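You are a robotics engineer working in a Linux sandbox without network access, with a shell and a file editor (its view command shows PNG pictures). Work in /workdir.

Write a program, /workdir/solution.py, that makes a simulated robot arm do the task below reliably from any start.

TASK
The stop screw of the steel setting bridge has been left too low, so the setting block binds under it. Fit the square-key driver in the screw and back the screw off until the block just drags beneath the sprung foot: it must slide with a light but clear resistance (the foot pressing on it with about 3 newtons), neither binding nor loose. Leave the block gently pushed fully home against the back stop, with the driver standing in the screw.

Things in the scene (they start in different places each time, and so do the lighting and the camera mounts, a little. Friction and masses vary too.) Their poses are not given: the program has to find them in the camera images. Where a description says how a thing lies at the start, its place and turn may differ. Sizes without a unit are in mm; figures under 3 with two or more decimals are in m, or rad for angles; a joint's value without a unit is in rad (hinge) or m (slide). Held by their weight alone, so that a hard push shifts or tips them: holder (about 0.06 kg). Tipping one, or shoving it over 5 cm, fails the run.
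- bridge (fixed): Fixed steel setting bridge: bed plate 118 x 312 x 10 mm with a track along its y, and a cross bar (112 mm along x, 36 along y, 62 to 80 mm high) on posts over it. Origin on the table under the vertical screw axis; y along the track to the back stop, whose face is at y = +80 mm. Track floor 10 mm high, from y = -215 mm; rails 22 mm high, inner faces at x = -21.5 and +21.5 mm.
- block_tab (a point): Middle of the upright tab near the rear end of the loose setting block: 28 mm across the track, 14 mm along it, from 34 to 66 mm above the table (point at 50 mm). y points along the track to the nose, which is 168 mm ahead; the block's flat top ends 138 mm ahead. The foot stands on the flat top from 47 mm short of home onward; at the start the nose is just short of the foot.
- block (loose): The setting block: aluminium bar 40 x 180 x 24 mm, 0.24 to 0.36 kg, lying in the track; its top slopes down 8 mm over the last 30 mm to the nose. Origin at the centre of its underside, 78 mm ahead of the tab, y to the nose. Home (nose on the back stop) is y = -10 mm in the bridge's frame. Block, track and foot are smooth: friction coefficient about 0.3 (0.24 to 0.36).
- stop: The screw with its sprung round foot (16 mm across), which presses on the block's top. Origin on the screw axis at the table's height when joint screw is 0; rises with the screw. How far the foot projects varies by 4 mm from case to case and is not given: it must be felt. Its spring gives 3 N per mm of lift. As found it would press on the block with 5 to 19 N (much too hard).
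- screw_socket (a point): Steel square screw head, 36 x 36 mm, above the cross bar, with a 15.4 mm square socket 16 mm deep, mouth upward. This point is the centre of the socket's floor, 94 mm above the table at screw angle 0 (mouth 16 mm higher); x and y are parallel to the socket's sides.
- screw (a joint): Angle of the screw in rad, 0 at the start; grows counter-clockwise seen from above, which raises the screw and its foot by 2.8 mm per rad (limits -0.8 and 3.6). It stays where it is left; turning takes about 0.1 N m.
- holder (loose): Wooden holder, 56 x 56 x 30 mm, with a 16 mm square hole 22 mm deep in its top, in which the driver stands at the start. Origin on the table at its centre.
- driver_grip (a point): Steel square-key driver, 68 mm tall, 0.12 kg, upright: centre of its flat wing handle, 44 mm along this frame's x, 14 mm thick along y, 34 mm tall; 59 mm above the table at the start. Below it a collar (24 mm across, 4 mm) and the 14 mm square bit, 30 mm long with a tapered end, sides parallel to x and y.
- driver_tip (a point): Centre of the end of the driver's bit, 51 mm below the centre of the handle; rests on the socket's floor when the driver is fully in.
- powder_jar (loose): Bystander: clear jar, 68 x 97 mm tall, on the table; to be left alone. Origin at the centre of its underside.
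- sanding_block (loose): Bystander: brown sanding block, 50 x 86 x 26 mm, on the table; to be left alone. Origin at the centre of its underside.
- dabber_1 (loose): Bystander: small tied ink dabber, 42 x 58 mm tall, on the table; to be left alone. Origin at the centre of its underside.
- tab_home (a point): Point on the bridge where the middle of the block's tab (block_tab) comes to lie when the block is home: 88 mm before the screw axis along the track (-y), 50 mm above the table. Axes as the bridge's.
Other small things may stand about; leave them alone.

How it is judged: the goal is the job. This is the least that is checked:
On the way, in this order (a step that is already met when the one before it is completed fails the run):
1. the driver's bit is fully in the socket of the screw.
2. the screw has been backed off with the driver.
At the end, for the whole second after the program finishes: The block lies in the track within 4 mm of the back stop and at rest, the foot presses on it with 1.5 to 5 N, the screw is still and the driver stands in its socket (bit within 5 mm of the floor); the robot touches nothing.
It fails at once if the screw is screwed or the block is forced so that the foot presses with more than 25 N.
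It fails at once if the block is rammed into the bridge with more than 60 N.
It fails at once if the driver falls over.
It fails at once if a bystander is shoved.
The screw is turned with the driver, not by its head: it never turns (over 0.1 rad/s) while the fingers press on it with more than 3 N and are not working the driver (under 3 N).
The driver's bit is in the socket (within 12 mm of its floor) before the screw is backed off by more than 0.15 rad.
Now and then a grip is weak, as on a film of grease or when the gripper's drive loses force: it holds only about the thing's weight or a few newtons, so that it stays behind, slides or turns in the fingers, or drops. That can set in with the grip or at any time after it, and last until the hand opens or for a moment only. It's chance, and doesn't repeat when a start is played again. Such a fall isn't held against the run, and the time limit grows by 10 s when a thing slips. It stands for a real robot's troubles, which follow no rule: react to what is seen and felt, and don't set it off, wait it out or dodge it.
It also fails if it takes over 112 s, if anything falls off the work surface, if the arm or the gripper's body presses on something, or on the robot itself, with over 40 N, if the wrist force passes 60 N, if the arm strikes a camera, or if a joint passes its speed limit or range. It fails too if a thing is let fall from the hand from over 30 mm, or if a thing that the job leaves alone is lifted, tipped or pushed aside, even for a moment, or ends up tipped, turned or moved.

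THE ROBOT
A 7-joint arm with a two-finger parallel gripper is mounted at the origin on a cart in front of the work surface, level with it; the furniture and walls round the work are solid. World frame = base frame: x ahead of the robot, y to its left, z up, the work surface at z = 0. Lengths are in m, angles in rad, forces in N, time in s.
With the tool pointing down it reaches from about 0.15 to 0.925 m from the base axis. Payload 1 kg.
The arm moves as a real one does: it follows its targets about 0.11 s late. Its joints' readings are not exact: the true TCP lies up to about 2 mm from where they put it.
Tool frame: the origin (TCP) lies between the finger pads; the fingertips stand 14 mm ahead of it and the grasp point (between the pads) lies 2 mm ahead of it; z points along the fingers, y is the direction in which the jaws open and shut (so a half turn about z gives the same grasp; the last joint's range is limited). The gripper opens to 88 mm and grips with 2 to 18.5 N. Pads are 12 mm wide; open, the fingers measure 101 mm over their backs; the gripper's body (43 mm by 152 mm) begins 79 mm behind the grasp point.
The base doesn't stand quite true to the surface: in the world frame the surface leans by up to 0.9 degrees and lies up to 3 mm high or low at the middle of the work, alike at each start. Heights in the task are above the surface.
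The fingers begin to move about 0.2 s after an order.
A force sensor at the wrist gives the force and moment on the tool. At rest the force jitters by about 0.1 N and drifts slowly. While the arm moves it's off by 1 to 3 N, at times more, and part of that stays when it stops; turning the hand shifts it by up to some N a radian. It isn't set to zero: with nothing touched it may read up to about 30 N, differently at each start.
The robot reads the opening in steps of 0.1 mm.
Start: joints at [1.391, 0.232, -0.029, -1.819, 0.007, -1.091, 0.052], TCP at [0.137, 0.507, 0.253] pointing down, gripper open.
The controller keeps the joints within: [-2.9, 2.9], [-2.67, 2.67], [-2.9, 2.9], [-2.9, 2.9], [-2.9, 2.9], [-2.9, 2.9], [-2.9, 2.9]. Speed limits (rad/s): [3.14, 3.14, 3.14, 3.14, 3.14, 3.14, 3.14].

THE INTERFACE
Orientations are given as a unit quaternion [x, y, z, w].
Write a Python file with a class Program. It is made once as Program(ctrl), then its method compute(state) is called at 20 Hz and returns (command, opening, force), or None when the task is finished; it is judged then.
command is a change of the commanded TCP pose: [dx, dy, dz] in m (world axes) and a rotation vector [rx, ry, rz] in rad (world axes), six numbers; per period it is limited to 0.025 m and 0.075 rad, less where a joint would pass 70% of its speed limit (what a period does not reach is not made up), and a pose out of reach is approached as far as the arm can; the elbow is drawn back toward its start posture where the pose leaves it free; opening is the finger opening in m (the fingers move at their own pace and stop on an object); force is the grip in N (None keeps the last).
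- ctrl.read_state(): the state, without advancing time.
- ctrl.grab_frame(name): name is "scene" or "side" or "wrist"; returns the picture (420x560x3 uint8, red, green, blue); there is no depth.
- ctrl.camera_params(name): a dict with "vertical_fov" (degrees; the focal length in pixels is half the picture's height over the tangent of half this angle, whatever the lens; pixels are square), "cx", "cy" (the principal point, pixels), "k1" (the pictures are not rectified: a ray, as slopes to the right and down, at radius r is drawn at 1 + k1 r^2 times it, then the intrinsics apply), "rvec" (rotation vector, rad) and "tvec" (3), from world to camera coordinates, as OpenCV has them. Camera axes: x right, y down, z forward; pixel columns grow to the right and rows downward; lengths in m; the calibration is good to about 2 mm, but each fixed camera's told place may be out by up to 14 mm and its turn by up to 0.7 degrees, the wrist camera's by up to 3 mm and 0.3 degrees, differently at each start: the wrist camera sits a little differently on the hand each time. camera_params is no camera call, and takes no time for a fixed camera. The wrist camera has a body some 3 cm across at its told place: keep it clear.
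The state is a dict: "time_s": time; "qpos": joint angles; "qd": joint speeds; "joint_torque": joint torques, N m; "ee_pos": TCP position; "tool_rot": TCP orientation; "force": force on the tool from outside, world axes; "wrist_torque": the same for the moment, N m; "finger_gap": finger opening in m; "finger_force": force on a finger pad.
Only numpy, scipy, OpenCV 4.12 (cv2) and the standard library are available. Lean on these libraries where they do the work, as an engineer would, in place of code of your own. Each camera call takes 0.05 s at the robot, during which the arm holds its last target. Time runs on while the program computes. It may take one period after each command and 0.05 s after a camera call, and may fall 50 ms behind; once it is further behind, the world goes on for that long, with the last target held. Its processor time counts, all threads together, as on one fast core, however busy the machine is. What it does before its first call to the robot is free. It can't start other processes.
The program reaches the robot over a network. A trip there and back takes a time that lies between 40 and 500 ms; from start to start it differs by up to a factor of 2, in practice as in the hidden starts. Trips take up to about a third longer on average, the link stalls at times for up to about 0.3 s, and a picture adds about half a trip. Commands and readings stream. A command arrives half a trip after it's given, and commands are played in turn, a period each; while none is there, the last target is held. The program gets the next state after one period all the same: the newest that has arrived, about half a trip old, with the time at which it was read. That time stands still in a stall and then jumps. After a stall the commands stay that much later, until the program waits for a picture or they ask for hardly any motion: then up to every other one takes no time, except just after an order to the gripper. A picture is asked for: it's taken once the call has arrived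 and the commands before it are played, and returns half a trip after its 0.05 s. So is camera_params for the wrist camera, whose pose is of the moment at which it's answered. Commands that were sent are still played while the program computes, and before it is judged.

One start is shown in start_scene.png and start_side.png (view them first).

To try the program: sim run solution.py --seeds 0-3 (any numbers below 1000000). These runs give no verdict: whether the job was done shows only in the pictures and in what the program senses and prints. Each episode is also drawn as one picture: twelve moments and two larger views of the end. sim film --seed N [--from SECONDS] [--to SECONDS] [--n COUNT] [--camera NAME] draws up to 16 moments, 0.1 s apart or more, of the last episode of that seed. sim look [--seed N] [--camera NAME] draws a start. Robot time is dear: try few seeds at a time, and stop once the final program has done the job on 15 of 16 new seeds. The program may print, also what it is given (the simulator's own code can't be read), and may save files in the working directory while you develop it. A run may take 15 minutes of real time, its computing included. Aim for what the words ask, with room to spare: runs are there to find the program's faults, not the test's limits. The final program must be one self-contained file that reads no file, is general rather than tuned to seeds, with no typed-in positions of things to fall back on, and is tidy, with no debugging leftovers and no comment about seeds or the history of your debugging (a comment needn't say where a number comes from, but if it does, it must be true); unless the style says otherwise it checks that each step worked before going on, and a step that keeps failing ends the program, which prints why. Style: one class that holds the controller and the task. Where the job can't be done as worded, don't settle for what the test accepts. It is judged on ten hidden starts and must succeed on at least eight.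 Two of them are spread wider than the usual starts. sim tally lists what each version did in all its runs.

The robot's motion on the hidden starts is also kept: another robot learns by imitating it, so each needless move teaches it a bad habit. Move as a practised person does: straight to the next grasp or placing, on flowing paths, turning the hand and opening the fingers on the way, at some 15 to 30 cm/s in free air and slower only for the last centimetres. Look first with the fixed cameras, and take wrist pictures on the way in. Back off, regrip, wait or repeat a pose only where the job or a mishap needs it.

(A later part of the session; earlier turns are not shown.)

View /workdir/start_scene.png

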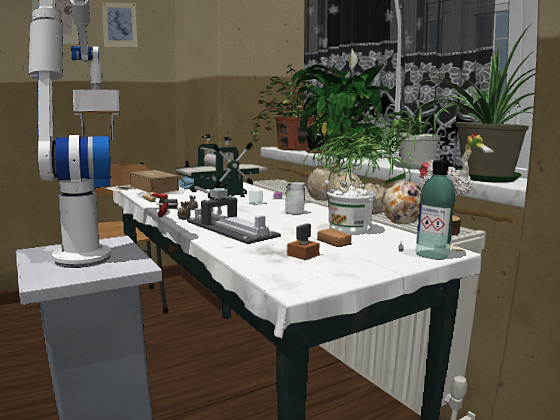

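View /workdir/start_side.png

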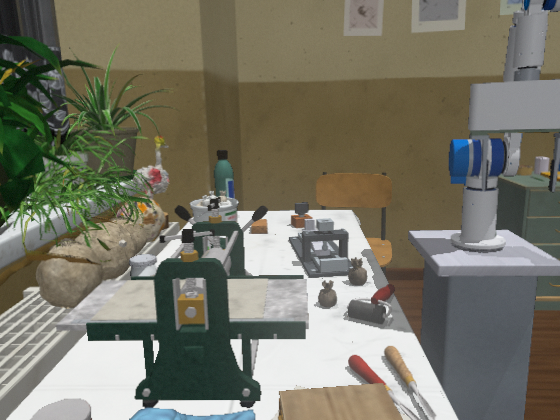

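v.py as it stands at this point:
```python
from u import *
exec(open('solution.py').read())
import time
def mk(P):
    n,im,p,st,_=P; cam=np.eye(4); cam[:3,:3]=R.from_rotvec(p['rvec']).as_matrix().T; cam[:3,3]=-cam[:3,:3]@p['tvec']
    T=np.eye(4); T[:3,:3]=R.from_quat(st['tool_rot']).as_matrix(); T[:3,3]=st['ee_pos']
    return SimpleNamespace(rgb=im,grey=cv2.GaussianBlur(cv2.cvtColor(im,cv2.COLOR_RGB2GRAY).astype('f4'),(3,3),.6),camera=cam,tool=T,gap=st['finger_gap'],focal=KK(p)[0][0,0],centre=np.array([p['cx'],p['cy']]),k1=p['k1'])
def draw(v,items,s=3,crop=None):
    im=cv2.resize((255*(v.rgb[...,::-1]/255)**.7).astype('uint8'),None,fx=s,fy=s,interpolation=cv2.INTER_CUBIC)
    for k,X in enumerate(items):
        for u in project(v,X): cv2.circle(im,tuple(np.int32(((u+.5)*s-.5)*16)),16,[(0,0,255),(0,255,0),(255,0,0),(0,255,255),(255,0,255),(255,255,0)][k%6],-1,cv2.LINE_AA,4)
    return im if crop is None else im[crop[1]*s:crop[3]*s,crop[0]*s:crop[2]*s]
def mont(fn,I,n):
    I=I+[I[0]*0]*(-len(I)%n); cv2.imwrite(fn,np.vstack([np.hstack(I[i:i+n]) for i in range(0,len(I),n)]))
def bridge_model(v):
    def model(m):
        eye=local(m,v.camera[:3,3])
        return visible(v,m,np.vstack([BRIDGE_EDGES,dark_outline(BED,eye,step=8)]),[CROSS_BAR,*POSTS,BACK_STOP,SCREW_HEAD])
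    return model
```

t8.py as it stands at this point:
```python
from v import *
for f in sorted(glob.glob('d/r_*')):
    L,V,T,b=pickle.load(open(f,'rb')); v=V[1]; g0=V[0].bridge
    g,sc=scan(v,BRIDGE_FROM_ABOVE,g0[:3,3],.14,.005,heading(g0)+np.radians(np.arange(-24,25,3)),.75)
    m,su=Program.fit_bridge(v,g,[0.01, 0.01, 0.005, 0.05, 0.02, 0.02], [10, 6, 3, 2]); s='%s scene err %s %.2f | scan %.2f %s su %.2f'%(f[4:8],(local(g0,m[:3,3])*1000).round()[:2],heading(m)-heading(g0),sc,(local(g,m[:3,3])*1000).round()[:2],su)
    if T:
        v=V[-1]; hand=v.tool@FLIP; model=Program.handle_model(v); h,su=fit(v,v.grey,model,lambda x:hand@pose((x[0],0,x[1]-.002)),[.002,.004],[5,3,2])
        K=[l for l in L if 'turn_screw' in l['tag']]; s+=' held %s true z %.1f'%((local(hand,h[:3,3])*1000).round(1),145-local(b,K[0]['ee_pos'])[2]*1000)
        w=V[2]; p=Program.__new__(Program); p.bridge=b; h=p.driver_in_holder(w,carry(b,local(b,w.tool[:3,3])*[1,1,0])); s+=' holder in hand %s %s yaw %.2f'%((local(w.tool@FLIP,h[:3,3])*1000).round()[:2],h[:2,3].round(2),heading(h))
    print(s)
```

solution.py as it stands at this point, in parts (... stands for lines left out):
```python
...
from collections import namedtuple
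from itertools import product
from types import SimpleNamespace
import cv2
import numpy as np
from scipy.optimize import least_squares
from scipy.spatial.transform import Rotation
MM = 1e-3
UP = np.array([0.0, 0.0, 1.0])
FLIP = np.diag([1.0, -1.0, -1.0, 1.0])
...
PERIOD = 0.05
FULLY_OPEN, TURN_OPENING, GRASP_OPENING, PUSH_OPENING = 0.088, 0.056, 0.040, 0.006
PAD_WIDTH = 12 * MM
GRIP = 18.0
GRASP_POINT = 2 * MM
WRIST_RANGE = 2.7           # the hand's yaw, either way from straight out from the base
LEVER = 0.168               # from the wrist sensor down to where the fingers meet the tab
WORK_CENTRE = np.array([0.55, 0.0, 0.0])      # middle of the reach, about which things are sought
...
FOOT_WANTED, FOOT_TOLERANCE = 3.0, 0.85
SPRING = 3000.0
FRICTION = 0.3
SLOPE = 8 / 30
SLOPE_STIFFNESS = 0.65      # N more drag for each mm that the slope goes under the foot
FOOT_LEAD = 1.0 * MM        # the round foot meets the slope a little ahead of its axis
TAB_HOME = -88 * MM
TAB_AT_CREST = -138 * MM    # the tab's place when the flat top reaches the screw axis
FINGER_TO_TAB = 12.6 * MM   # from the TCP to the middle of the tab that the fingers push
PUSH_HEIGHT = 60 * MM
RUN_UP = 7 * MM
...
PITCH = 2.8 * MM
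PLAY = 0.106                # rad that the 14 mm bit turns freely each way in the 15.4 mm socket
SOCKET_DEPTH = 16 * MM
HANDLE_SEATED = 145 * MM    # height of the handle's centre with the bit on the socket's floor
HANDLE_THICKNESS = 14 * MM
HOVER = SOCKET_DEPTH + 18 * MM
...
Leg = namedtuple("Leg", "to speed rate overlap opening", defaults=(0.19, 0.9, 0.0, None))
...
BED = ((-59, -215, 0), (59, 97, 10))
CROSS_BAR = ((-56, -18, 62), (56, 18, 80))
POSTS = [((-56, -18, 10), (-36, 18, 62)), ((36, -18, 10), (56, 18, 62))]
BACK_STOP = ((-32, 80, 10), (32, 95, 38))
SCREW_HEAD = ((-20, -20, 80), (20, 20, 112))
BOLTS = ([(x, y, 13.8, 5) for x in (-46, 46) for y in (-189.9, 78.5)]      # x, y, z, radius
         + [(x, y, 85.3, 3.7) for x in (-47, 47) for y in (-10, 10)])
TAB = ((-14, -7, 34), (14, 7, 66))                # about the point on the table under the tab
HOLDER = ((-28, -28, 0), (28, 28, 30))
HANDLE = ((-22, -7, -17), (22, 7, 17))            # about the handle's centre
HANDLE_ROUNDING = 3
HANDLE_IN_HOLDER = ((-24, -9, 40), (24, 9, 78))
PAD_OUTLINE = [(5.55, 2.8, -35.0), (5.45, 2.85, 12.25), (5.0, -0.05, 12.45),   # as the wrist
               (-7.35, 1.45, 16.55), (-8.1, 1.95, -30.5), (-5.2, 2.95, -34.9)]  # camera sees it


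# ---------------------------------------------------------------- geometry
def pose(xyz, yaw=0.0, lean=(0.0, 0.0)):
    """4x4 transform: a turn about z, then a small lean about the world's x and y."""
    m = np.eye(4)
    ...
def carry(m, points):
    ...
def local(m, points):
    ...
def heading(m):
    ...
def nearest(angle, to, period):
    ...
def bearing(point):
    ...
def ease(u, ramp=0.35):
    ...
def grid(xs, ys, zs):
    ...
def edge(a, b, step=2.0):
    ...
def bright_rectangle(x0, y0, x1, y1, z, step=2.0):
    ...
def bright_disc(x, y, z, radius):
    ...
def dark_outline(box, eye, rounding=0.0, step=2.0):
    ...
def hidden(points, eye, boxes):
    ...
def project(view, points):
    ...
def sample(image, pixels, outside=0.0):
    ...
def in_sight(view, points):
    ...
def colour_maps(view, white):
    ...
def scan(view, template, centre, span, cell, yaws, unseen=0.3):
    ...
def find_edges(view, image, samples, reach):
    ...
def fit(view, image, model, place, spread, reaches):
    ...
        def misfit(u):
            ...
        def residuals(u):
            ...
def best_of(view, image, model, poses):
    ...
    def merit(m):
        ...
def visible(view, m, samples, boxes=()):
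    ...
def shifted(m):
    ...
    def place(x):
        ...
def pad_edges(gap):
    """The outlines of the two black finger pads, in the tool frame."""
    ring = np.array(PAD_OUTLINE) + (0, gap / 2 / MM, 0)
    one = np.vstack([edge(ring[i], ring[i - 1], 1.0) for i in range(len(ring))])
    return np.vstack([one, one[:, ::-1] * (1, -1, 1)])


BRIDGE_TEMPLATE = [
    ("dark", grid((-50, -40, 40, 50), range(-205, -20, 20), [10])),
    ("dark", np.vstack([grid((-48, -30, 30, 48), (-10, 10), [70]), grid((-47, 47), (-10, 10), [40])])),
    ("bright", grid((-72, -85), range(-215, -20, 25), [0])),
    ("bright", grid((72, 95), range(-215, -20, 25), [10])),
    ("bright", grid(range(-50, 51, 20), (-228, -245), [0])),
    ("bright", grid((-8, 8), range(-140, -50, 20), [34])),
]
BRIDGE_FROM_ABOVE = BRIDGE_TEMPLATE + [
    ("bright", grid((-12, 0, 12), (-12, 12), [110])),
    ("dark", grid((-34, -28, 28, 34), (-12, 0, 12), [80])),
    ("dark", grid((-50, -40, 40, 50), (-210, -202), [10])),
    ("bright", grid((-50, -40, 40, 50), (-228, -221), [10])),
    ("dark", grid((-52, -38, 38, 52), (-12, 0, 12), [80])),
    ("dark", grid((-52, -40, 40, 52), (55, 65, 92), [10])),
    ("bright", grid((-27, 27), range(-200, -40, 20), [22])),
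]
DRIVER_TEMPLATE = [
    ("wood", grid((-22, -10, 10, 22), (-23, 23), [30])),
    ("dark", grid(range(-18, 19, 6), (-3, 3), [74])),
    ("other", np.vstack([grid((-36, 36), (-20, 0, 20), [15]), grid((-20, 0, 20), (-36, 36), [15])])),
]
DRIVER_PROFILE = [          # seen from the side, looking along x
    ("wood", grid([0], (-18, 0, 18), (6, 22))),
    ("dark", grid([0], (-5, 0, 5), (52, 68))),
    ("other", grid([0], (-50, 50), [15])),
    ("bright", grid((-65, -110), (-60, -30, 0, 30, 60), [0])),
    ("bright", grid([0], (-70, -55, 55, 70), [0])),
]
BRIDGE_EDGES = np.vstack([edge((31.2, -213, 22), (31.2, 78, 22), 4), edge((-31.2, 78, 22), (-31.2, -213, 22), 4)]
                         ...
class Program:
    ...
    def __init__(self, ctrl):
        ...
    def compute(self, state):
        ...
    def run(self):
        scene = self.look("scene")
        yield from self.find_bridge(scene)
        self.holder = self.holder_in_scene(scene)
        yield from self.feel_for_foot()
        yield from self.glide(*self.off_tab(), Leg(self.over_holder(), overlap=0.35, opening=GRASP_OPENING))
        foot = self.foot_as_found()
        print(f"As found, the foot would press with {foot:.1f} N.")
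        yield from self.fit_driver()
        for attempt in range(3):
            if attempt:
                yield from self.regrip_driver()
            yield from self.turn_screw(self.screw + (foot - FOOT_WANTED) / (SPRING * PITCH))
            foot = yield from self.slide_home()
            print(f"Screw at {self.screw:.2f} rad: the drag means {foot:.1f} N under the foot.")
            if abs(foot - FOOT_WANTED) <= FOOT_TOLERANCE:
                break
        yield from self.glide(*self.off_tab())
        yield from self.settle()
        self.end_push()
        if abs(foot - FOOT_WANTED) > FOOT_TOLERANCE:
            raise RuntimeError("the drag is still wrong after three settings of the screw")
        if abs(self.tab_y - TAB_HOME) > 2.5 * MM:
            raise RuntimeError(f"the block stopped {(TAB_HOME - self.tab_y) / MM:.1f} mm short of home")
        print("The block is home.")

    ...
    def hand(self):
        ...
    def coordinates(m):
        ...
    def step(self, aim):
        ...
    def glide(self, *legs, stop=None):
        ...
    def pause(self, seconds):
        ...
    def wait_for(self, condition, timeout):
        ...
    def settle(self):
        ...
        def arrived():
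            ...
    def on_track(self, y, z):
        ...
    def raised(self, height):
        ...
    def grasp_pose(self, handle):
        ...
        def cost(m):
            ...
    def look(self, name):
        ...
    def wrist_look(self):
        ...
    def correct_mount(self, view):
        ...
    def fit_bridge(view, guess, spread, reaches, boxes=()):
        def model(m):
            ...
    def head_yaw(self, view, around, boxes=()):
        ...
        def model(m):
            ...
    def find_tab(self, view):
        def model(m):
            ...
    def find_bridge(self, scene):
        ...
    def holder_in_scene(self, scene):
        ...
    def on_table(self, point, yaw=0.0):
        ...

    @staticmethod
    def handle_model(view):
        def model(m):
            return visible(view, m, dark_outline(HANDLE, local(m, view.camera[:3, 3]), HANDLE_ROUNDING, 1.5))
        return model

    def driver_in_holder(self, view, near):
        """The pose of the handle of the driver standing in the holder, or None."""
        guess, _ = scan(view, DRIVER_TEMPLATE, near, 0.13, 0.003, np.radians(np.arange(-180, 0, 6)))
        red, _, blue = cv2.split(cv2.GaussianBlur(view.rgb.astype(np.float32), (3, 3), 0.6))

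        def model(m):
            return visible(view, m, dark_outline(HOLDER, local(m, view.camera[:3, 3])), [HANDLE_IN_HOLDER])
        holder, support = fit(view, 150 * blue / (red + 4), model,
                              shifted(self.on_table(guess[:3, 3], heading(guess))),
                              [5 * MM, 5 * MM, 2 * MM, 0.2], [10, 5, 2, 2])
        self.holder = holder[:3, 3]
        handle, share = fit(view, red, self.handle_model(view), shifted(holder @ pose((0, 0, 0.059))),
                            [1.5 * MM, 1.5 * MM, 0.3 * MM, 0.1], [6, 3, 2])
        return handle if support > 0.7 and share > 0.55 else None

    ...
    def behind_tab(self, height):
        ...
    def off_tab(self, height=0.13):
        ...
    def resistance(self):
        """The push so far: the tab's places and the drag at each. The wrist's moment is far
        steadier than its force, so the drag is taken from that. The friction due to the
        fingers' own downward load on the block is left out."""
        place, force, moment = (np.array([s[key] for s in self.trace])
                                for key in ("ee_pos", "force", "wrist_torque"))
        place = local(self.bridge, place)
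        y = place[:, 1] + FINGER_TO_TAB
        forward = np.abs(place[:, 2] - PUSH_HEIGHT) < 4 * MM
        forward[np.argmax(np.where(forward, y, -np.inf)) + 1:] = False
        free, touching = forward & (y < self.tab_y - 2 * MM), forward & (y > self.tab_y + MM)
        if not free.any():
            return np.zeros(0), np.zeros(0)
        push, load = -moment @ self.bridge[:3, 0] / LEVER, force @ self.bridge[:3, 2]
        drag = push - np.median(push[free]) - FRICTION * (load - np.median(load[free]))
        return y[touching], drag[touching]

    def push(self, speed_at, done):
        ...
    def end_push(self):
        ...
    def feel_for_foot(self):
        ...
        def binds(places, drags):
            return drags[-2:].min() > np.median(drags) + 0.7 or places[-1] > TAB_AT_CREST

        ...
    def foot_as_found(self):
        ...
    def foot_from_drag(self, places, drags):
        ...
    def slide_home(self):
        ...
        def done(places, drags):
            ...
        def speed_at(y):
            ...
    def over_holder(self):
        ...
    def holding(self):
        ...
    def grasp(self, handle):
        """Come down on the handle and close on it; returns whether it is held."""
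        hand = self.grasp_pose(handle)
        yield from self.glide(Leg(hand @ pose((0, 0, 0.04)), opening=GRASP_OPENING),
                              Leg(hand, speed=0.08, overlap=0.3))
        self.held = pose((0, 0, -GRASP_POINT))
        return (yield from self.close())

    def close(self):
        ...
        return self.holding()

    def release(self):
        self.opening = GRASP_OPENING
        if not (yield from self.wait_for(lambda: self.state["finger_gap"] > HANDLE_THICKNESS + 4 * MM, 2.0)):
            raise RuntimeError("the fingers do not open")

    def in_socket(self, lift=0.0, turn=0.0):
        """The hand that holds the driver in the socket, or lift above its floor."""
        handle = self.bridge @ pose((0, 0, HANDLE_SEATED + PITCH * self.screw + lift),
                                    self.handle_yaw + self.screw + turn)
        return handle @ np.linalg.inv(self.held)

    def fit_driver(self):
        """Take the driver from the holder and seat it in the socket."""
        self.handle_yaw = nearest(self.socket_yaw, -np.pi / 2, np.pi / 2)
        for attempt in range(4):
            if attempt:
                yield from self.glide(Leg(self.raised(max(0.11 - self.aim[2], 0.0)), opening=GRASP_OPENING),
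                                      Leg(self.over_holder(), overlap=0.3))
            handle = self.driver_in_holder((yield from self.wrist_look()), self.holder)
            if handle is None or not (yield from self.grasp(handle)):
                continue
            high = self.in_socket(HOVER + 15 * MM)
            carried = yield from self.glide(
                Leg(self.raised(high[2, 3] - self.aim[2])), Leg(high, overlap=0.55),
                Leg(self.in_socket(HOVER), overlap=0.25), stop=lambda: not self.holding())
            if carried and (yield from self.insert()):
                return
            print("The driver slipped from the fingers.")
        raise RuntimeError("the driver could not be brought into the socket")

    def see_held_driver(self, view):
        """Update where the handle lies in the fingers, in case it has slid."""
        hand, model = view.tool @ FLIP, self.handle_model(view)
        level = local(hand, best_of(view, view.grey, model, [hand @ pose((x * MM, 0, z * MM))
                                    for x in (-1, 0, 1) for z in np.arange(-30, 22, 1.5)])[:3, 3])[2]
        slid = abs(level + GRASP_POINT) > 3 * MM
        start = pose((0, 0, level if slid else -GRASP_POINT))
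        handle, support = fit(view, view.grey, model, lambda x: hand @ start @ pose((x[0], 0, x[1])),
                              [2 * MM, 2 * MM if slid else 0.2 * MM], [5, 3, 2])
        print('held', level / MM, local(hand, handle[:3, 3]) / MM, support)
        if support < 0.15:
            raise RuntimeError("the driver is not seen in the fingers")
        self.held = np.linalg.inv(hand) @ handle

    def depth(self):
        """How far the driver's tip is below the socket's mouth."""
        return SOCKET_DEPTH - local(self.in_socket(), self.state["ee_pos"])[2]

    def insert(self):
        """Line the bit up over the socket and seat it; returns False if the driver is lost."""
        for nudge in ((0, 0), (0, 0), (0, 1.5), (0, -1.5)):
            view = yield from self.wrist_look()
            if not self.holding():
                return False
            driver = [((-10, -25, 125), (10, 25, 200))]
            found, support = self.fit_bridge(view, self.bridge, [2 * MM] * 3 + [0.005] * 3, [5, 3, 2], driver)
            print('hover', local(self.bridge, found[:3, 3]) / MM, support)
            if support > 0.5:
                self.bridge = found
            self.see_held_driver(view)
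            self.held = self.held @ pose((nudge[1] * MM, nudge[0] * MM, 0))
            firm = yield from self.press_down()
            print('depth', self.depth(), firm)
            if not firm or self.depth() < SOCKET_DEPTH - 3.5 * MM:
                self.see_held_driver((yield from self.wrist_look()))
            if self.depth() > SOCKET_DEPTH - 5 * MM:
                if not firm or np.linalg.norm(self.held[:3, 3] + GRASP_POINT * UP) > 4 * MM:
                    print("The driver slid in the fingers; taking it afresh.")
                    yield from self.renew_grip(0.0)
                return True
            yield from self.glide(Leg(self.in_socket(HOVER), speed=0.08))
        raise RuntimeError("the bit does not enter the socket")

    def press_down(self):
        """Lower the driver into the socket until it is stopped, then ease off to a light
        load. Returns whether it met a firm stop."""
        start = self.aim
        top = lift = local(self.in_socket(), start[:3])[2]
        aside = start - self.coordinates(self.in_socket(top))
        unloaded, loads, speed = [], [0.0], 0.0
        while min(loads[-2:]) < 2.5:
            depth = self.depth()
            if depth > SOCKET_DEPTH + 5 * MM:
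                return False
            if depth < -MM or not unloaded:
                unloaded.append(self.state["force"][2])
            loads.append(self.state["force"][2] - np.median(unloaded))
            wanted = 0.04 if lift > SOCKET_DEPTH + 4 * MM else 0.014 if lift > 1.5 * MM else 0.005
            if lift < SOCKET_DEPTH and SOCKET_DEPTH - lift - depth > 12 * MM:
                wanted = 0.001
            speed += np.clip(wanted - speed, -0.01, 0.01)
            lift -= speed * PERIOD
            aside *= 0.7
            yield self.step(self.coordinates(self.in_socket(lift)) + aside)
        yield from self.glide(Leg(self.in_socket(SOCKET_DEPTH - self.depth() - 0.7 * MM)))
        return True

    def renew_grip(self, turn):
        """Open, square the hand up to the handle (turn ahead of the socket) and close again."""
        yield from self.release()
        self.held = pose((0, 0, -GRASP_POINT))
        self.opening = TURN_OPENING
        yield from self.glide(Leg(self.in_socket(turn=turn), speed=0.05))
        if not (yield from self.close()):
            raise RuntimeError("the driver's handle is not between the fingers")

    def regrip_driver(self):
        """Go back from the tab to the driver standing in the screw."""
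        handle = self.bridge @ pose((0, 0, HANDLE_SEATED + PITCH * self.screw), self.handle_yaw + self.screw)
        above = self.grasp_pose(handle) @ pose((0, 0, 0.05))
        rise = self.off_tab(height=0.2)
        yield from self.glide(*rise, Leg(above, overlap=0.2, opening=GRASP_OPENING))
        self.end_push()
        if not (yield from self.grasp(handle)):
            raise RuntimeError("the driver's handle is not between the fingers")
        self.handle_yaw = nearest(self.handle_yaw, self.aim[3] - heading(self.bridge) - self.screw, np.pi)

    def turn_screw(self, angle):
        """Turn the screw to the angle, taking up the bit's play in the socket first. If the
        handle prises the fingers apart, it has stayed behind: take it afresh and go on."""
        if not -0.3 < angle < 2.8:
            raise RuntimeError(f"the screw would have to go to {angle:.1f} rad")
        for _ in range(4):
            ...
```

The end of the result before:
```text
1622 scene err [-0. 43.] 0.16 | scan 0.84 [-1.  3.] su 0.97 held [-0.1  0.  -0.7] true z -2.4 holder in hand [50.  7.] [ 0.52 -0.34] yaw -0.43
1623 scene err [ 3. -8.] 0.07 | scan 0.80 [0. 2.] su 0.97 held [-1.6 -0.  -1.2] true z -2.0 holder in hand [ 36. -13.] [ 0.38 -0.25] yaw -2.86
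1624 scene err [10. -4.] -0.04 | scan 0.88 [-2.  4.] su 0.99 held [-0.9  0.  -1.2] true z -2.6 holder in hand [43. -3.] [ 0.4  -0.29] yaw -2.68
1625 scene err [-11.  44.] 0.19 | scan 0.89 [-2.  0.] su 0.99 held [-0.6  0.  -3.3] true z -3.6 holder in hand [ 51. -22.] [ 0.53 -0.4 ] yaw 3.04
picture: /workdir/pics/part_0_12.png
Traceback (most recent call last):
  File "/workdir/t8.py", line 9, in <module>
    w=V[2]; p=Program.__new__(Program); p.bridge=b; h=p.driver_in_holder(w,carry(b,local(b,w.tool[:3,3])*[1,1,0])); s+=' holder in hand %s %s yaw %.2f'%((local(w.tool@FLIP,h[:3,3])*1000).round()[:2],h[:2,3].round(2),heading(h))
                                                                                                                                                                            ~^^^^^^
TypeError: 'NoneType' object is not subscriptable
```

```bash
cd /workdir; sed -i "s/; s+=' holder in hand/\n        if h is not None: s+=' holder in hand/" t8.py; python t8.py; cat > t9.py <<'E'
from v import *
import v as VV
I=[];rng=np.random.default_rng(0)
for f in sorted(glob.glob('d/r_*')):
    L,V,T,b=pickle.load(open(f,'rb'))
    if not T: continue
    w=V[2]; p=Program.__new__(Program); p.bridge=b; out=[]; bad=None
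    for k in range(8):
        near=carry(b,local(b,w.tool[:3,3])*[1,1,0])+np.r_[rng.uniform(-.03,.03,2),0]
        h=p.driver_in_holder(w,near); out.append(None if h is None else round(heading(h)%np.pi,2))
        if h is None: bad=near
    print(f,out)
    if bad is not None:
        g,sc=scan(w,DRIVER_TEMPLATE,bad,.13,.003,np.radians(np.arange(-180,0,6))); u=project(w,g[:3,3]).astype(int)
        I.append(draw(w,[carry(g,t[1]) for t in DRIVER_TEMPLATE],4,(u[0]-70,u[1]-70,u[0]+70,u[1]+70)))
if I: mont('m0.png',I,3)
E
python t9.py
```

View /workdir/m0.png

View /workdir/pics/part_0_12.png

```text
1622 scene err [-0. 43.] 0.16 | scan 0.84 [-1.  3.] su 0.97 held [-0.1  0.  -0.7] true z -2.4 holder in hand [50.  7.] [ 0.52 -0.34] yaw -0.43
1623 scene err [ 3. -8.] 0.07 | scan 0.80 [0. 2.] su 0.97 held [-1.6 -0.  -1.2] true z -2.0 holder in hand [ 36. -13.] [ 0.38 -0.25] yaw -2.86
1624 scene err [10. -4.] -0.04 | scan 0.88 [-2.  4.] su 0.99 held [-0.9  0.  -1.2] true z -2.6 holder in hand [43. -3.] [ 0.4  -0.29] yaw -2.68
1625 scene err [-11.  44.] 0.19 | scan 0.89 [-2.  0.] su 0.99 held [-0.6  0.  -3.3] true z -3.6 holder in hand [ 51. -22.] [ 0.53 -0.4 ] yaw 3.04
1747 scene err [-15. -42.] 0.14 | scan 0.89 [1. 2.] su 1.00 held [-0.1 -0.  -0.6] true z -0.6
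1748 scene err [-1.  7.] 0.05 | scan 0.87 [-0.  3.] su 0.99 held [ 0.5 -0.   0.7] true z -1.2 holder in hand [24.  8.] [ 0.55 -0.3 ] yaw -0.39
1749 scene err [-24. -41.] -0.04 | scan 0.81 [-0. -0.] su 1.00 held [-0.3  0.  -2.3] true z -2.7
1750 scene err [11. 35.] -0.04 | scan 0.93 [-1.  2.] su 0.99 held [-0.1 -0.  -2.9] true z -3.1 holder in hand [ 45. -17.] [ 0.4  -0.38] yaw -0.44
1782 scene err [-20. -55.] 0.11 | scan 0.87 [-2.  4.] su 1.00
1790 scene err [23. 33.] 0.03 | scan 0.89 [-4.  3.] su 0.99 held [ 0.8 -0.   0.2] true z -1.3 holder in hand [9. 8.] [ 0.46 -0.35] yaw -0.54
1798 scene err [16. 33.] 0.02 | scan 0.90 [-2. -1.] su 0.99 held [ 0.1 -0.  -0.9] true z -1.7 holder in hand [ 37. -12.] [ 0.42 -0.37] yaw -0.83
1801 scene err [-3.  1.] 0.07 | scan 0.88 [-3.  2.] su 0.99 held [ 0.8 -0.  -1.4] true z -2.2 holder in hand [20. 13.] [ 0.46 -0.24] yaw -0.08
d/r_1622.pkl [np.float64(2.71), np.float64(2.71), np.float64(2.71), np.float64(2.71), np.float64(2.71), np.float64(2.71), np.float64(2.71), np.float64(2.71)]
d/r_1623.pkl [np.float64(0.28), np.float64(0.28), np.float64(0.28), np.float64(0.28), np.float64(0.28), np.float64(0.28), np.float64(0.28), np.float64(0.28)]
d/r_1624.pkl [np.float64(0.47), np.float64(0.47), np.float64(0.47), np.float64(0.47), np.float64(0.47), np.float64(0.47), np.float64(0.47), np.float64(0.47)]
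d/r_1625.pkl [np.float64(3.04), np.float64(3.04), np.float64(3.04), np.float64(3.04), np.float64(3.04), np.float64(3.04), np.float64(3.04), np.float64(3.04)]
d/r_1747.pkl [None, None, None, None, None, None, None, None]
d/r_1748.pkl [np.float64(2.75), np.float64(2.75), np.float64(2.75), np.float64(2.75), np.float64(2.75), np.float64(2.75), np.float64(2.75), np.float64(2.75)]
d/r_1749.pkl [None, None, None, None, None, None, None, None]
d/r_1750.pkl [np.float64(2.7), np.float64(2.7), np.float64(2.7), np.float64(2.7), np.float64(2.7), np.float64(2.7), np.float64(2.7), np.float64(2.7)]
d/r_1790.pkl [np.float64(2.6), np.float64(2.6), np.float64(2.6), np.float64(2.6), np.float64(2.6), np.float64(2.6), np.float64(2.6), np.float64(2.6)]
d/r_1798.pkl [np.float64(2.31), np.float64(2.31), np.float64(2.31), np.float64(2.31), np.float64(2.31), np.float64(2.31), np.float64(2.31), np.float64(2.31)]
d/r_1801.pkl [np.float64(3.07), np.float64(3.07), np.float64(3.07), np.float64(3.07), np.float64(3.07), np.float64(3.07), np.float64(3.07), np.float64(3.07)]
Traceback (most recent call last):
  File "/workdir/t9.py", line 16, in <module>
    if I: mont('m0.png',I,3)
          ~~~~^^^^^^^^^^^^^^
  File "/workdir/v.py", line 14, in mont
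    I=I+[I[0]*0]*(-len(I)%n); cv2.imwrite(fn,np.vstack([np.hstack(I[i:i+n]) for i in range(0,len(I),n)]))
                                                        ~~~~~~~~~^^^^^^^^^^
ValueError: all the input array dimensions except for the concatenation axis must match exactly, but along dimension 0, the array at index 0 has size 560 and the array at index 1 has size 0
```

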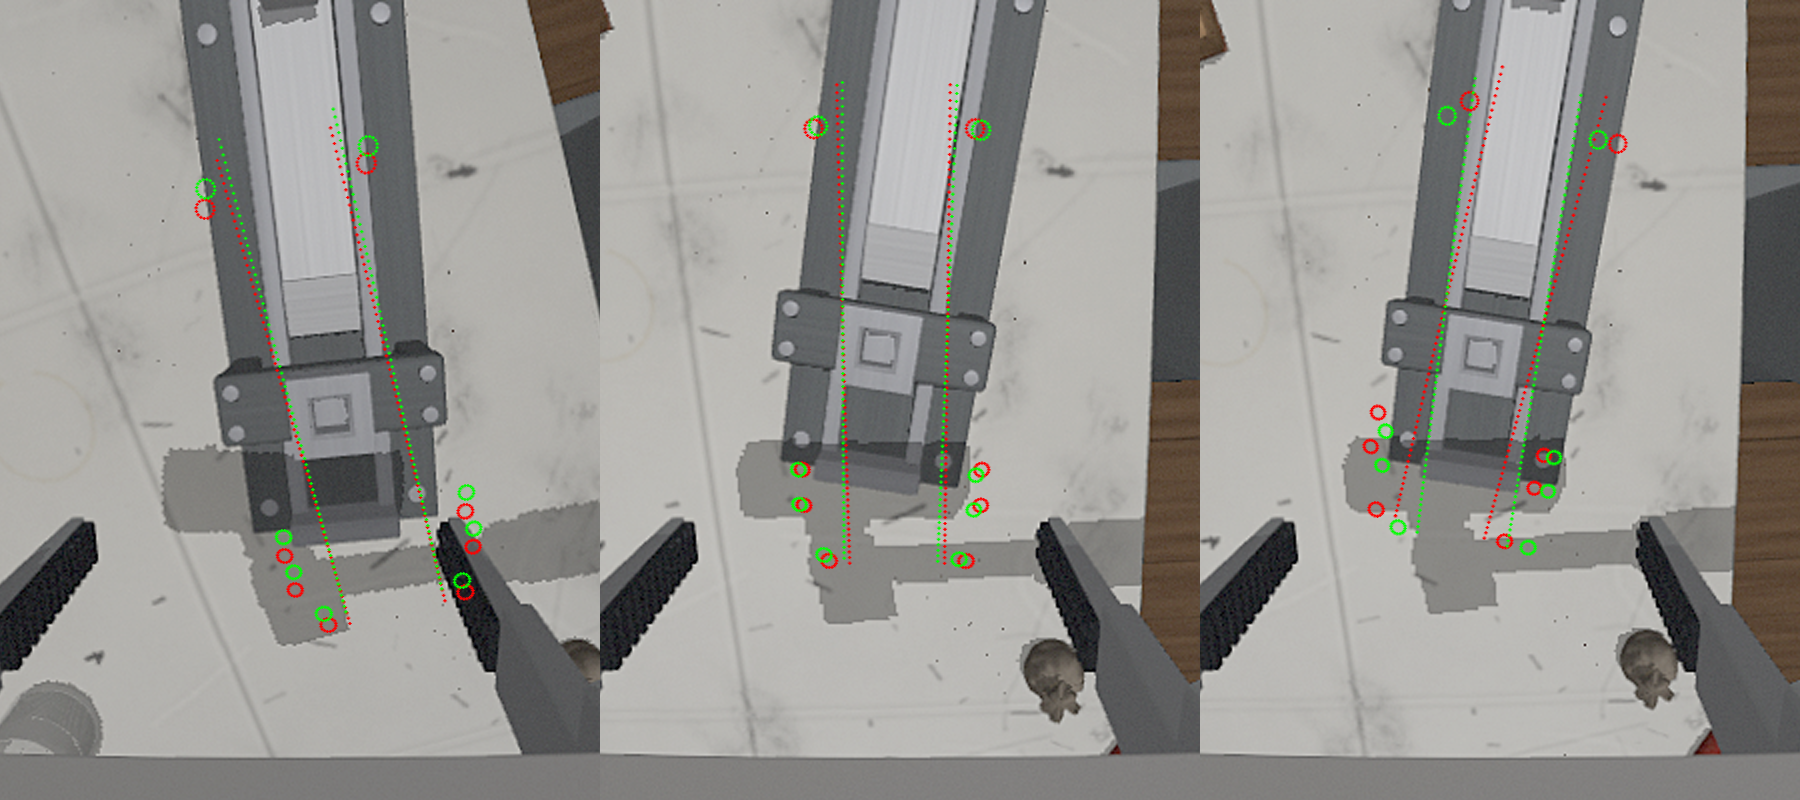

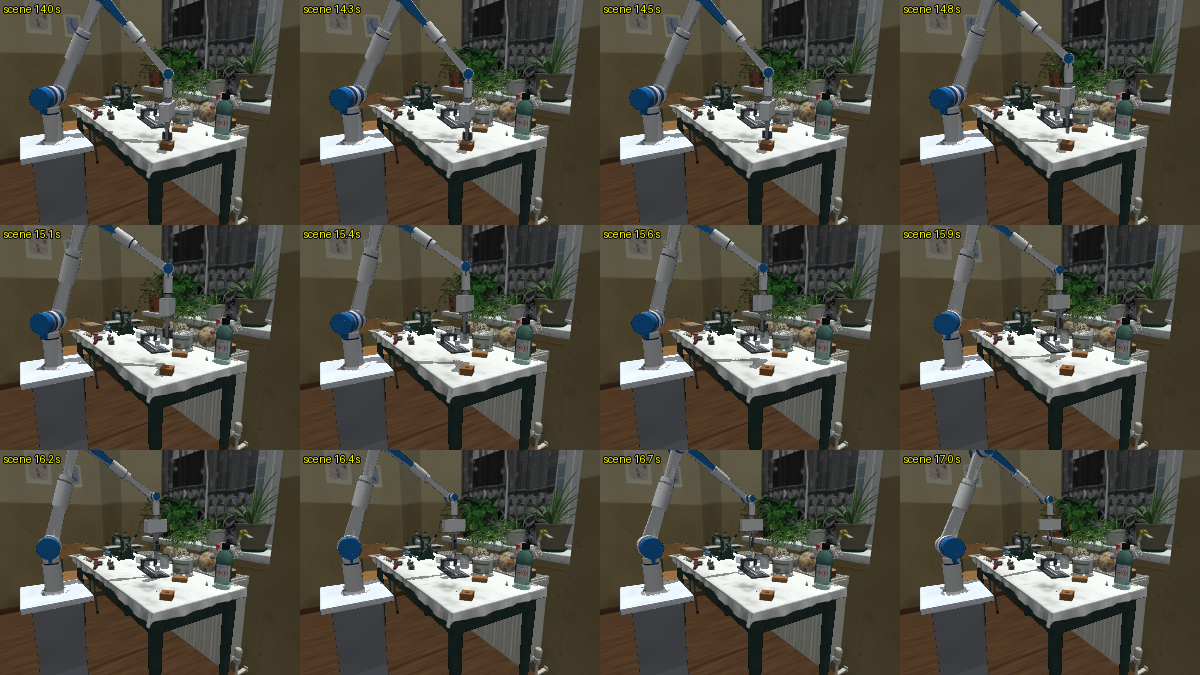

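```bash
cd /workdir; python -c "
from v import *
I=[]
for f in (1747,1749):
    L,V,T,b=pickle.load(open('d/r_%d.pkl'%f,'rb')); print(len(V),[v.t for v in V])
    for w in V[2:4]:
        g,sc=scan(w,DRIVER_TEMPLATE,w.tool[:3,3]*[1,1,0],.13,.003,np.radians(np.arange(-180,0,6)));I.append(draw(w,[carry(g,t[1]) for t in DRIVER_TEMPLATE],1))
    v=V[0]; d=WORK_CENTRE-v.camera[:3,3]; h,sc=scan(v,DRIVER_PROFILE,WORK_CENTRE+[.3,0,0],.6,.008,[bearing(d)]); print(h[:3,3],sc); I.append(draw(v,[carry(h,t[1]) for t in DRIVER_PROFILE],2,(200,120,480,330)))
mont('m0.png',I,3)
"
```

View /workdir/m0.png

```text
5 [0.2333, 4.5417, 5.5417, 13.1667, 19.025]
[ 0.458 -0.328  0.   ] 0.9724756
6 [0.2417, 4.0583, 5.1083, 6.2667, 14.4833, 20.7667]
[ 0.45  -0.384  0.   ] 0.9606022
```

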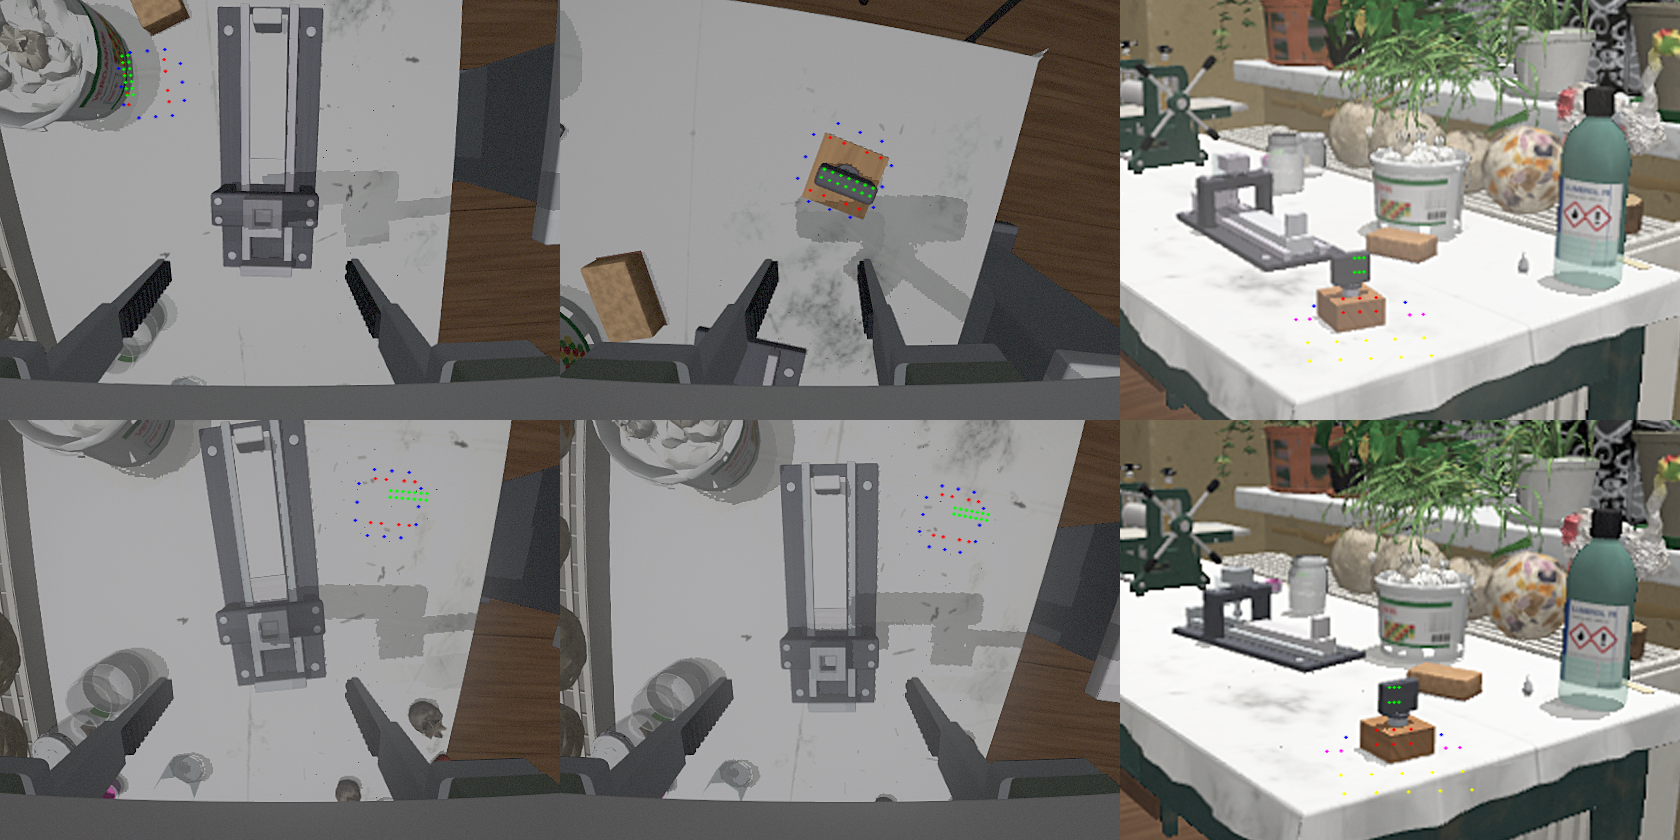

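```bash
cd /workdir; python - <<'E'
s=open('solution.py').read()
a=s.index('    def fit_driver(self):'); b=s.index('    def press_down(self):')
s=s[:a]+'''    def fit_driver(self):
        """Take the driver from the holder and seat it in the socket."""
        self.handle_yaw = nearest(self.socket_yaw, -np.pi / 2, np.pi / 2)
        for attempt in range(4):
            if attempt:
                yield from self.glide(Leg(self.raised(max(0.11 - self.aim[2], 0.0)), opening=GRASP_OPENING),
                                      Leg(self.over_holder(), overlap=0.3))
            handle = self.driver_in_holder((yield from self.wrist_look()))
            if handle is None or not (yield from self.grasp(handle)):
                continue
            if (yield from self.carry_to_screw()) and (yield from self.insert()):
                return
            print("The driver slipped from the fingers.")
            if (yield from self.retake_in_socket()):
                return
        raise RuntimeError("the driver could not be brought into the socket")

    def carry_to_screw(self):
        """Draw the driver out and bring it over the socket; returns whether it is still held."""
        high = self.in_socket(HOVER + 15 * MM)
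        return (yield from self.glide(
            Leg(self.raised(25 * MM), speed=0.04), Leg(self.raised(high[2, 3] - self.aim[2]), overlap=0.3),
            Leg(high, overlap=0.6), Leg(self.in_socket(HOVER), overlap=0.25), stop=lambda: not self.holding()))

    def retake_in_socket(self):
        """A driver lost right over the screw may have dropped into it; if so, grasp it there."""
        if np.linalg.norm(local(self.bridge, self.aim[:3])[:2]) > 15 * MM:
            return False
        self.held = CENTRED
        yield from self.glide(Leg(self.in_socket(HOVER + 15 * MM), opening=GRASP_OPENING))
        yield from self.wait_for(lambda: self.state["finger_gap"] > GRASP_OPENING - 2 * MM, 1.5)
        view = yield from self.wrist_look()
        handle, support = fit(view, view.grey, self.handle_model(view), shifted(self.seated_handle()),
                              [3 * MM, 3 * MM, 0.5 * MM, 0.1], [8, 4, 2])
        print('retake', local(self.bridge, handle[:3, 3]) / MM, support)
        if support < 0.4 or not (yield from self.grasp(self.seated_handle())):
            return False
        yield from self.press_down()
        return self.depth() > SOCKET_DEPTH - 5 * MM

    def see_held_driver(self, view):
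        """Update where the handle lies in the fingers, in case it has slid."""
        hand, model = view.tool @ FLIP, self.handle_model(view)
        guess = best_of(view, view.grey, model, [hand @ pose((x * MM, 0, z * MM))
                                                 for x in (-1, 1) for z in range(-30, 22, 2)])
        handle, support = fit(view, view.grey, model, lambda x: guess @ pose((x[0], 0, x[1])),
                              [2 * MM, 2 * MM], [5, 3, 2])
        print('held', local(hand, handle[:3, 3]) / MM, support)
        if support < 0.15:
            raise RuntimeError("the driver is not seen in the fingers")
        self.held = np.linalg.inv(hand) @ handle

    def depth(self):
        """How far the driver's tip is below the socket's mouth."""
        return SOCKET_DEPTH - local(self.in_socket(), self.state["ee_pos"])[2]

    def insert(self):
        """Line the bit up over the socket and seat it; returns False if the driver is lost."""
        for nudge in (0.0, 0.0, 1.5 * MM, -1.5 * MM):
            view = yield from self.wrist_look()
            if not self.holding():
                return False
            found, support = self.fit_bridge(view, self.bridge, [2 * MM] * 3 + [0.005] * 3, [5, 3, 2],
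                                             [DRIVER_OVER_SCREW])
            print('hover', local(self.bridge, found[:3, 3]) / MM, support)
            if support > 0.5:
                self.bridge = found
            self.see_held_driver(view)
            self.held = self.held @ pose((nudge, 0, 0))
            firm = yield from self.press_down()
            print('depth', self.depth(), firm)
            if not self.holding():
                return False
            if not firm or self.depth() < SOCKET_DEPTH - 4 * MM:
                self.see_held_driver((yield from self.wrist_look()))
            if self.depth() > SOCKET_DEPTH - 5 * MM:
                if not firm or np.linalg.norm(self.held - CENTRED) > 5 * MM:
                    print("The driver slid in the fingers; taking it afresh.")
                    yield from self.renew_grip(0.0)
                return True
            yield from self.glide(Leg(self.in_socket(HOVER), speed=0.08))
        raise RuntimeError("the bit does not enter the socket")

'''+s[b:]
s=s.replace("if depth > SOCKET_DEPTH + 5 * MM:","if depth > SOCKET_DEPTH + 5 * MM or not self.holding():")
s=s.replace("pose((0, 0, -GRASP_POINT))","CENTRED")
s=s.replace('''    def in_socket(self, lift=0.0, turn=0.0):
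        """The hand that holds the driver in the socket, or lift above its floor."""
        handle = self.bridge @ pose((0, 0, HANDLE_SEATED + PITCH * self.screw + lift),
                                    self.handle_yaw + self.screw + turn)
        return handle @ np.linalg.inv(self.held)
''','''    def seated_handle(self):
        return self.bridge @ pose((0, 0, HANDLE_SEATED + PITCH * self.screw), self.handle_yaw + self.screw)

    def in_socket(self, lift=0.0, turn=0.0):
        """The hand that holds the bit lift above the socket's floor and turn ahead of its sides."""
        return self.seated_handle() @ pose((0, 0, lift), turn) @ np.linalg.inv(self.held)
''').replace('''        handle = self.bridge @ pose((0, 0, HANDLE_SEATED + PITCH * self.screw), self.handle_yaw + self.screw)
        above''','''        handle = self.seated_handle()
        above''')
s=s.replace("HANDLE_IN_HOLDER = ((-24, -9, 40), (24, 9, 78))\n","HANDLE_IN_HOLDER = ((-24, -9, 40), (24, 9, 78))\nDRIVER_OVER_SCREW = ((-10, -25, 125), (10, 25, 200))\n")
s=s.replace("BRIDGE_TEMPLATE = [","CENTRED = pose((0, 0, -GRASP_POINT))      # the handle in a hand that has just grasped it\n\nBRIDGE_TEMPLATE = [")
s=s.replace("def driver_in_holder(self, view, near):","def driver_in_holder(self, view):").replace("DRIVER_TEMPLATE, near,","DRIVER_TEMPLATE, self.holder,")
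s=s.replace('''        return y[touching], drag[touching]''','''        touching &= np.cumsum(forward & (drag > 0.35)) > 0
        return y[touching], drag[touching]''')
s=s.replace("return drags[-2:].min() > np.median(drags) + 0.7 or places[-1] > TAB_AT_CREST","return len(drags) > 8 and drags[-2:].min() > np.median(drags) + 0.7 or places[-1] > TAB_AT_CREST")
open('solution.py','w').write(s)
E
cat > inj.txt <<'E'

_Q=Program
class Program(_Q):
    """fault injection"""
    t0=None
    def turn_screw(s,a):
        if MODE=='under' and s.t0 is None: s.t0=1; yield from super().turn_screw(a-.3); s.screw_=s.screw; return
        if MODE=='over' and s.t0 is None: s.t0=1; yield from super().turn_screw(a+.25); return
        yield from super().turn_screw(a)
    def press_down(s):
        if MODE=='miss' and s.t0 is None: s.t0=1; s.held=s.held@pose((.007,0,0))
        return (yield from super().press_down())
    def compute(s,st):
        r=super().compute(st)
        if r is None: return r
        c,o,f=r; tag=s.L[-1]['tag']; n=len(s.L)
        if MODE=='weakturn':
            if 'turn_screw' in tag and s.t0 is None: s.t0=n
            if s.t0 and s.t0>0 and o>0: s.t0=-1
            if s.t0 and s.t0>0 and n>s.t0+14: f=2
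        if MODE=='drophover':
            if 'press_down' in tag and s.t0 is None: s.t0=n
            if s.t0 and n<s.t0+6: o=.02
        if MODE=='weakpress':
            if 'press_down' in tag and s.t0 is None: s.t0=n
            if s.t0 and s.t0>0 and o>0: s.t0=-1
            if s.t0 and s.t0>0: f=2
        return c,o,f
E
i=20; for m in under over weakturn drophover miss weakpress; do (cat solution.py tail.txt; echo "MODE='$m'"; cat inj.txt) > inj_$m.py; echo == $m; sim run inj_$m.py --seeds $i | grep -v drawn; i=$((i+1)); done
```

```text
== under
seed 20: ran (40.03 s, 0.1 s of it while the program computed)
  peaks (forces smoothed over 0.04 s; joint_speed as a share of its limit): {'wrist_N': 9.38, 'joint_speed': 0.45}
  printed:
    push -0.14729447702416862 None
    As found, the foot would press with 9.7 N.
    hover [ 0.49488889 -0.27333091 -0.17272898] 0.963963963963964
    held [-3.31895027e-01 -2.41690509e-14 -5.53880859e-02] 0.7804878048780488
    depth 0.014154281680325446 True
    Screw at 0.49 rad: the drag means 4.9 N under the foot.
    push -0.12105527293305446 4.906191276984536
    Screw at 0.70 rad: the drag means 3.1 N under the foot.
    push -0.08821150350060401 3.2893846167897034
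    The block is home.
    log 2041
1 run
== over
seed 21: ran (50.06 s, 0.1 s of it while the program computed)
  peaks (forces smoothed over 0.04 s; joint_speed as a share of its limit): {'wrist_N': 12.4, 'joint_speed': 0.58}
  printed:
    push -0.15343573276953643 None
    As found, the foot would press with 15.4 N.
    hover [ 0.7962434   0.30297915 -0.25154802] 1.0
    held [ 4.64922831e-01 -4.16052216e-14 -3.67530327e-01] 0.8604651162790697
    depth 0.014646782385408943 True
    Screw at 1.73 rad: the drag means 1.1 N under the foot.
    push -0.1229367260045389 1.0611828694114056
    Screw at 1.50 rad: the drag means 2.1 N under the foot.
    push -0.11080574356439554 2.095674031987818
    Screw at 1.39 rad: the drag means 3.4 N under the foot.
    push -0.08817272084806485 3.56298067601013
    The block is home.
    log 2065
1 run
== weakturn
seed 22: ran (44.03 s, 0.12 s of it while the program computed)
  peaks (forces smoothed over 0.04 s; joint_speed as a share of its limit): {'wrist_N': 17.35, 'joint_speed': 0.51}
  printed:
    push -0.14449659464854372 None
    As found, the foot would press with 9.5 N.
    hover [ 0.47398355  0.08590971 -0.23309437] 1.0
    held [-2.69221492e-01  3.06166326e-14  2.58239613e-01] 0.8837209302325582
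    depth 0.014264222597369525 True
    The driver turned in the fingers; taking it afresh.
    Screw at 0.73 rad: the drag means 4.5 N under the foot.
    push -0.12124304157449314 4.53650938308518
    Screw at 0.91 rad: the drag means 2.3 N under the foot.
    push -0.08747198404513629 2.3065627929943395
    The block is home.
    log 2087
1 run
== drophover
seed 23: ran (32.97 s, 0.11 s of it while the program computed)
  peaks (forces smoothed over 0.04 s; joint_speed as a share of its limit): {'wrist_N': 8.32, 'joint_speed': 0.47}
  printed:
    push -0.14221138465647293 None
    As found, the foot would press with 6.8 N.
    hover [ 0.67107688  0.12964483 -0.38665857] 1.0
    held [-2.72261948e-01 -2.19936708e-14 -1.88342321e+00] 0.8809523809523809
    depth -0.014075314618666596 False
    The driver slipped from the fingers.
    retake [-9.31962003e-01  1.11941711e-01  1.45325190e+02] 0.78125
    Screw at 0.45 rad: the drag means 2.7 N under the foot.
    push -0.08864321943527247 2.703125200053976
    The block is home.
    log 2109
1 run
== miss
seed 24: ran (38.65 s, 0.11 s of it while the program computed)
  peaks (forces smoothed over 0.04 s; joint_speed as a share of its limit): {'wrist_N': 21.91, 'joint_speed': 0.38}
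  printed:
    push -0.15587420906754607 None
    As found, the foot would press with 17.5 N.
    hover [ 0.37340554  0.42507135 -0.13305408] 0.9953271028037384
    held [-2.88290909e-02 -3.46918376e-14 -8.03193234e-01] 0.9024390243902439
    depth -0.0013489679029081401 True
    held [ 7.88748682e-02  1.47820248e-14 -3.33295708e-01] 0.8536585365853658
    hover [1.04679699 0.17629447 0.63532008] 1.0
    held [-2.77320837e-02  2.69815365e-14 -4.63389934e-01] 0.926829268292683
    depth 0.014754625473143997 True
    Screw at 1.73 rad: the drag means 3.6 N under the foot.
    push -0.08799769190598221 3.5501420550991223
    The block is home.
    log 2133
1 run
== weakpress
seed 25: ran (44.41 s, 0.09 s of it while the program computed)
  peaks (forces smoothed over 0.04 s; joint_speed as a share of its limit): {'wrist_N': 10.63, 'joint_speed': 0.39}
  printed:
    push -0.14744151753101892 None
    As found, the foot would press with 11.4 N.
    hover [-0.01812234  0.41605365 -0.14292691] 1.0
    held [-1.31934955e-02 -3.62471196e-14 -1.59441057e-01] 0.7727272727272727
    depth 0.01628324240667728 True
    The driver turned in the fingers; taking it afresh.
    Screw at 0.99 rad: the drag means 4.1 N under the foot.
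    push -0.12135735744864543 4.009754660320777
    Screw at 1.12 rad: the drag means 2.7 N under the foot.
    push -0.08758947013573044 2.6457010822253664
    The block is home.
    log 2155
1 run
```

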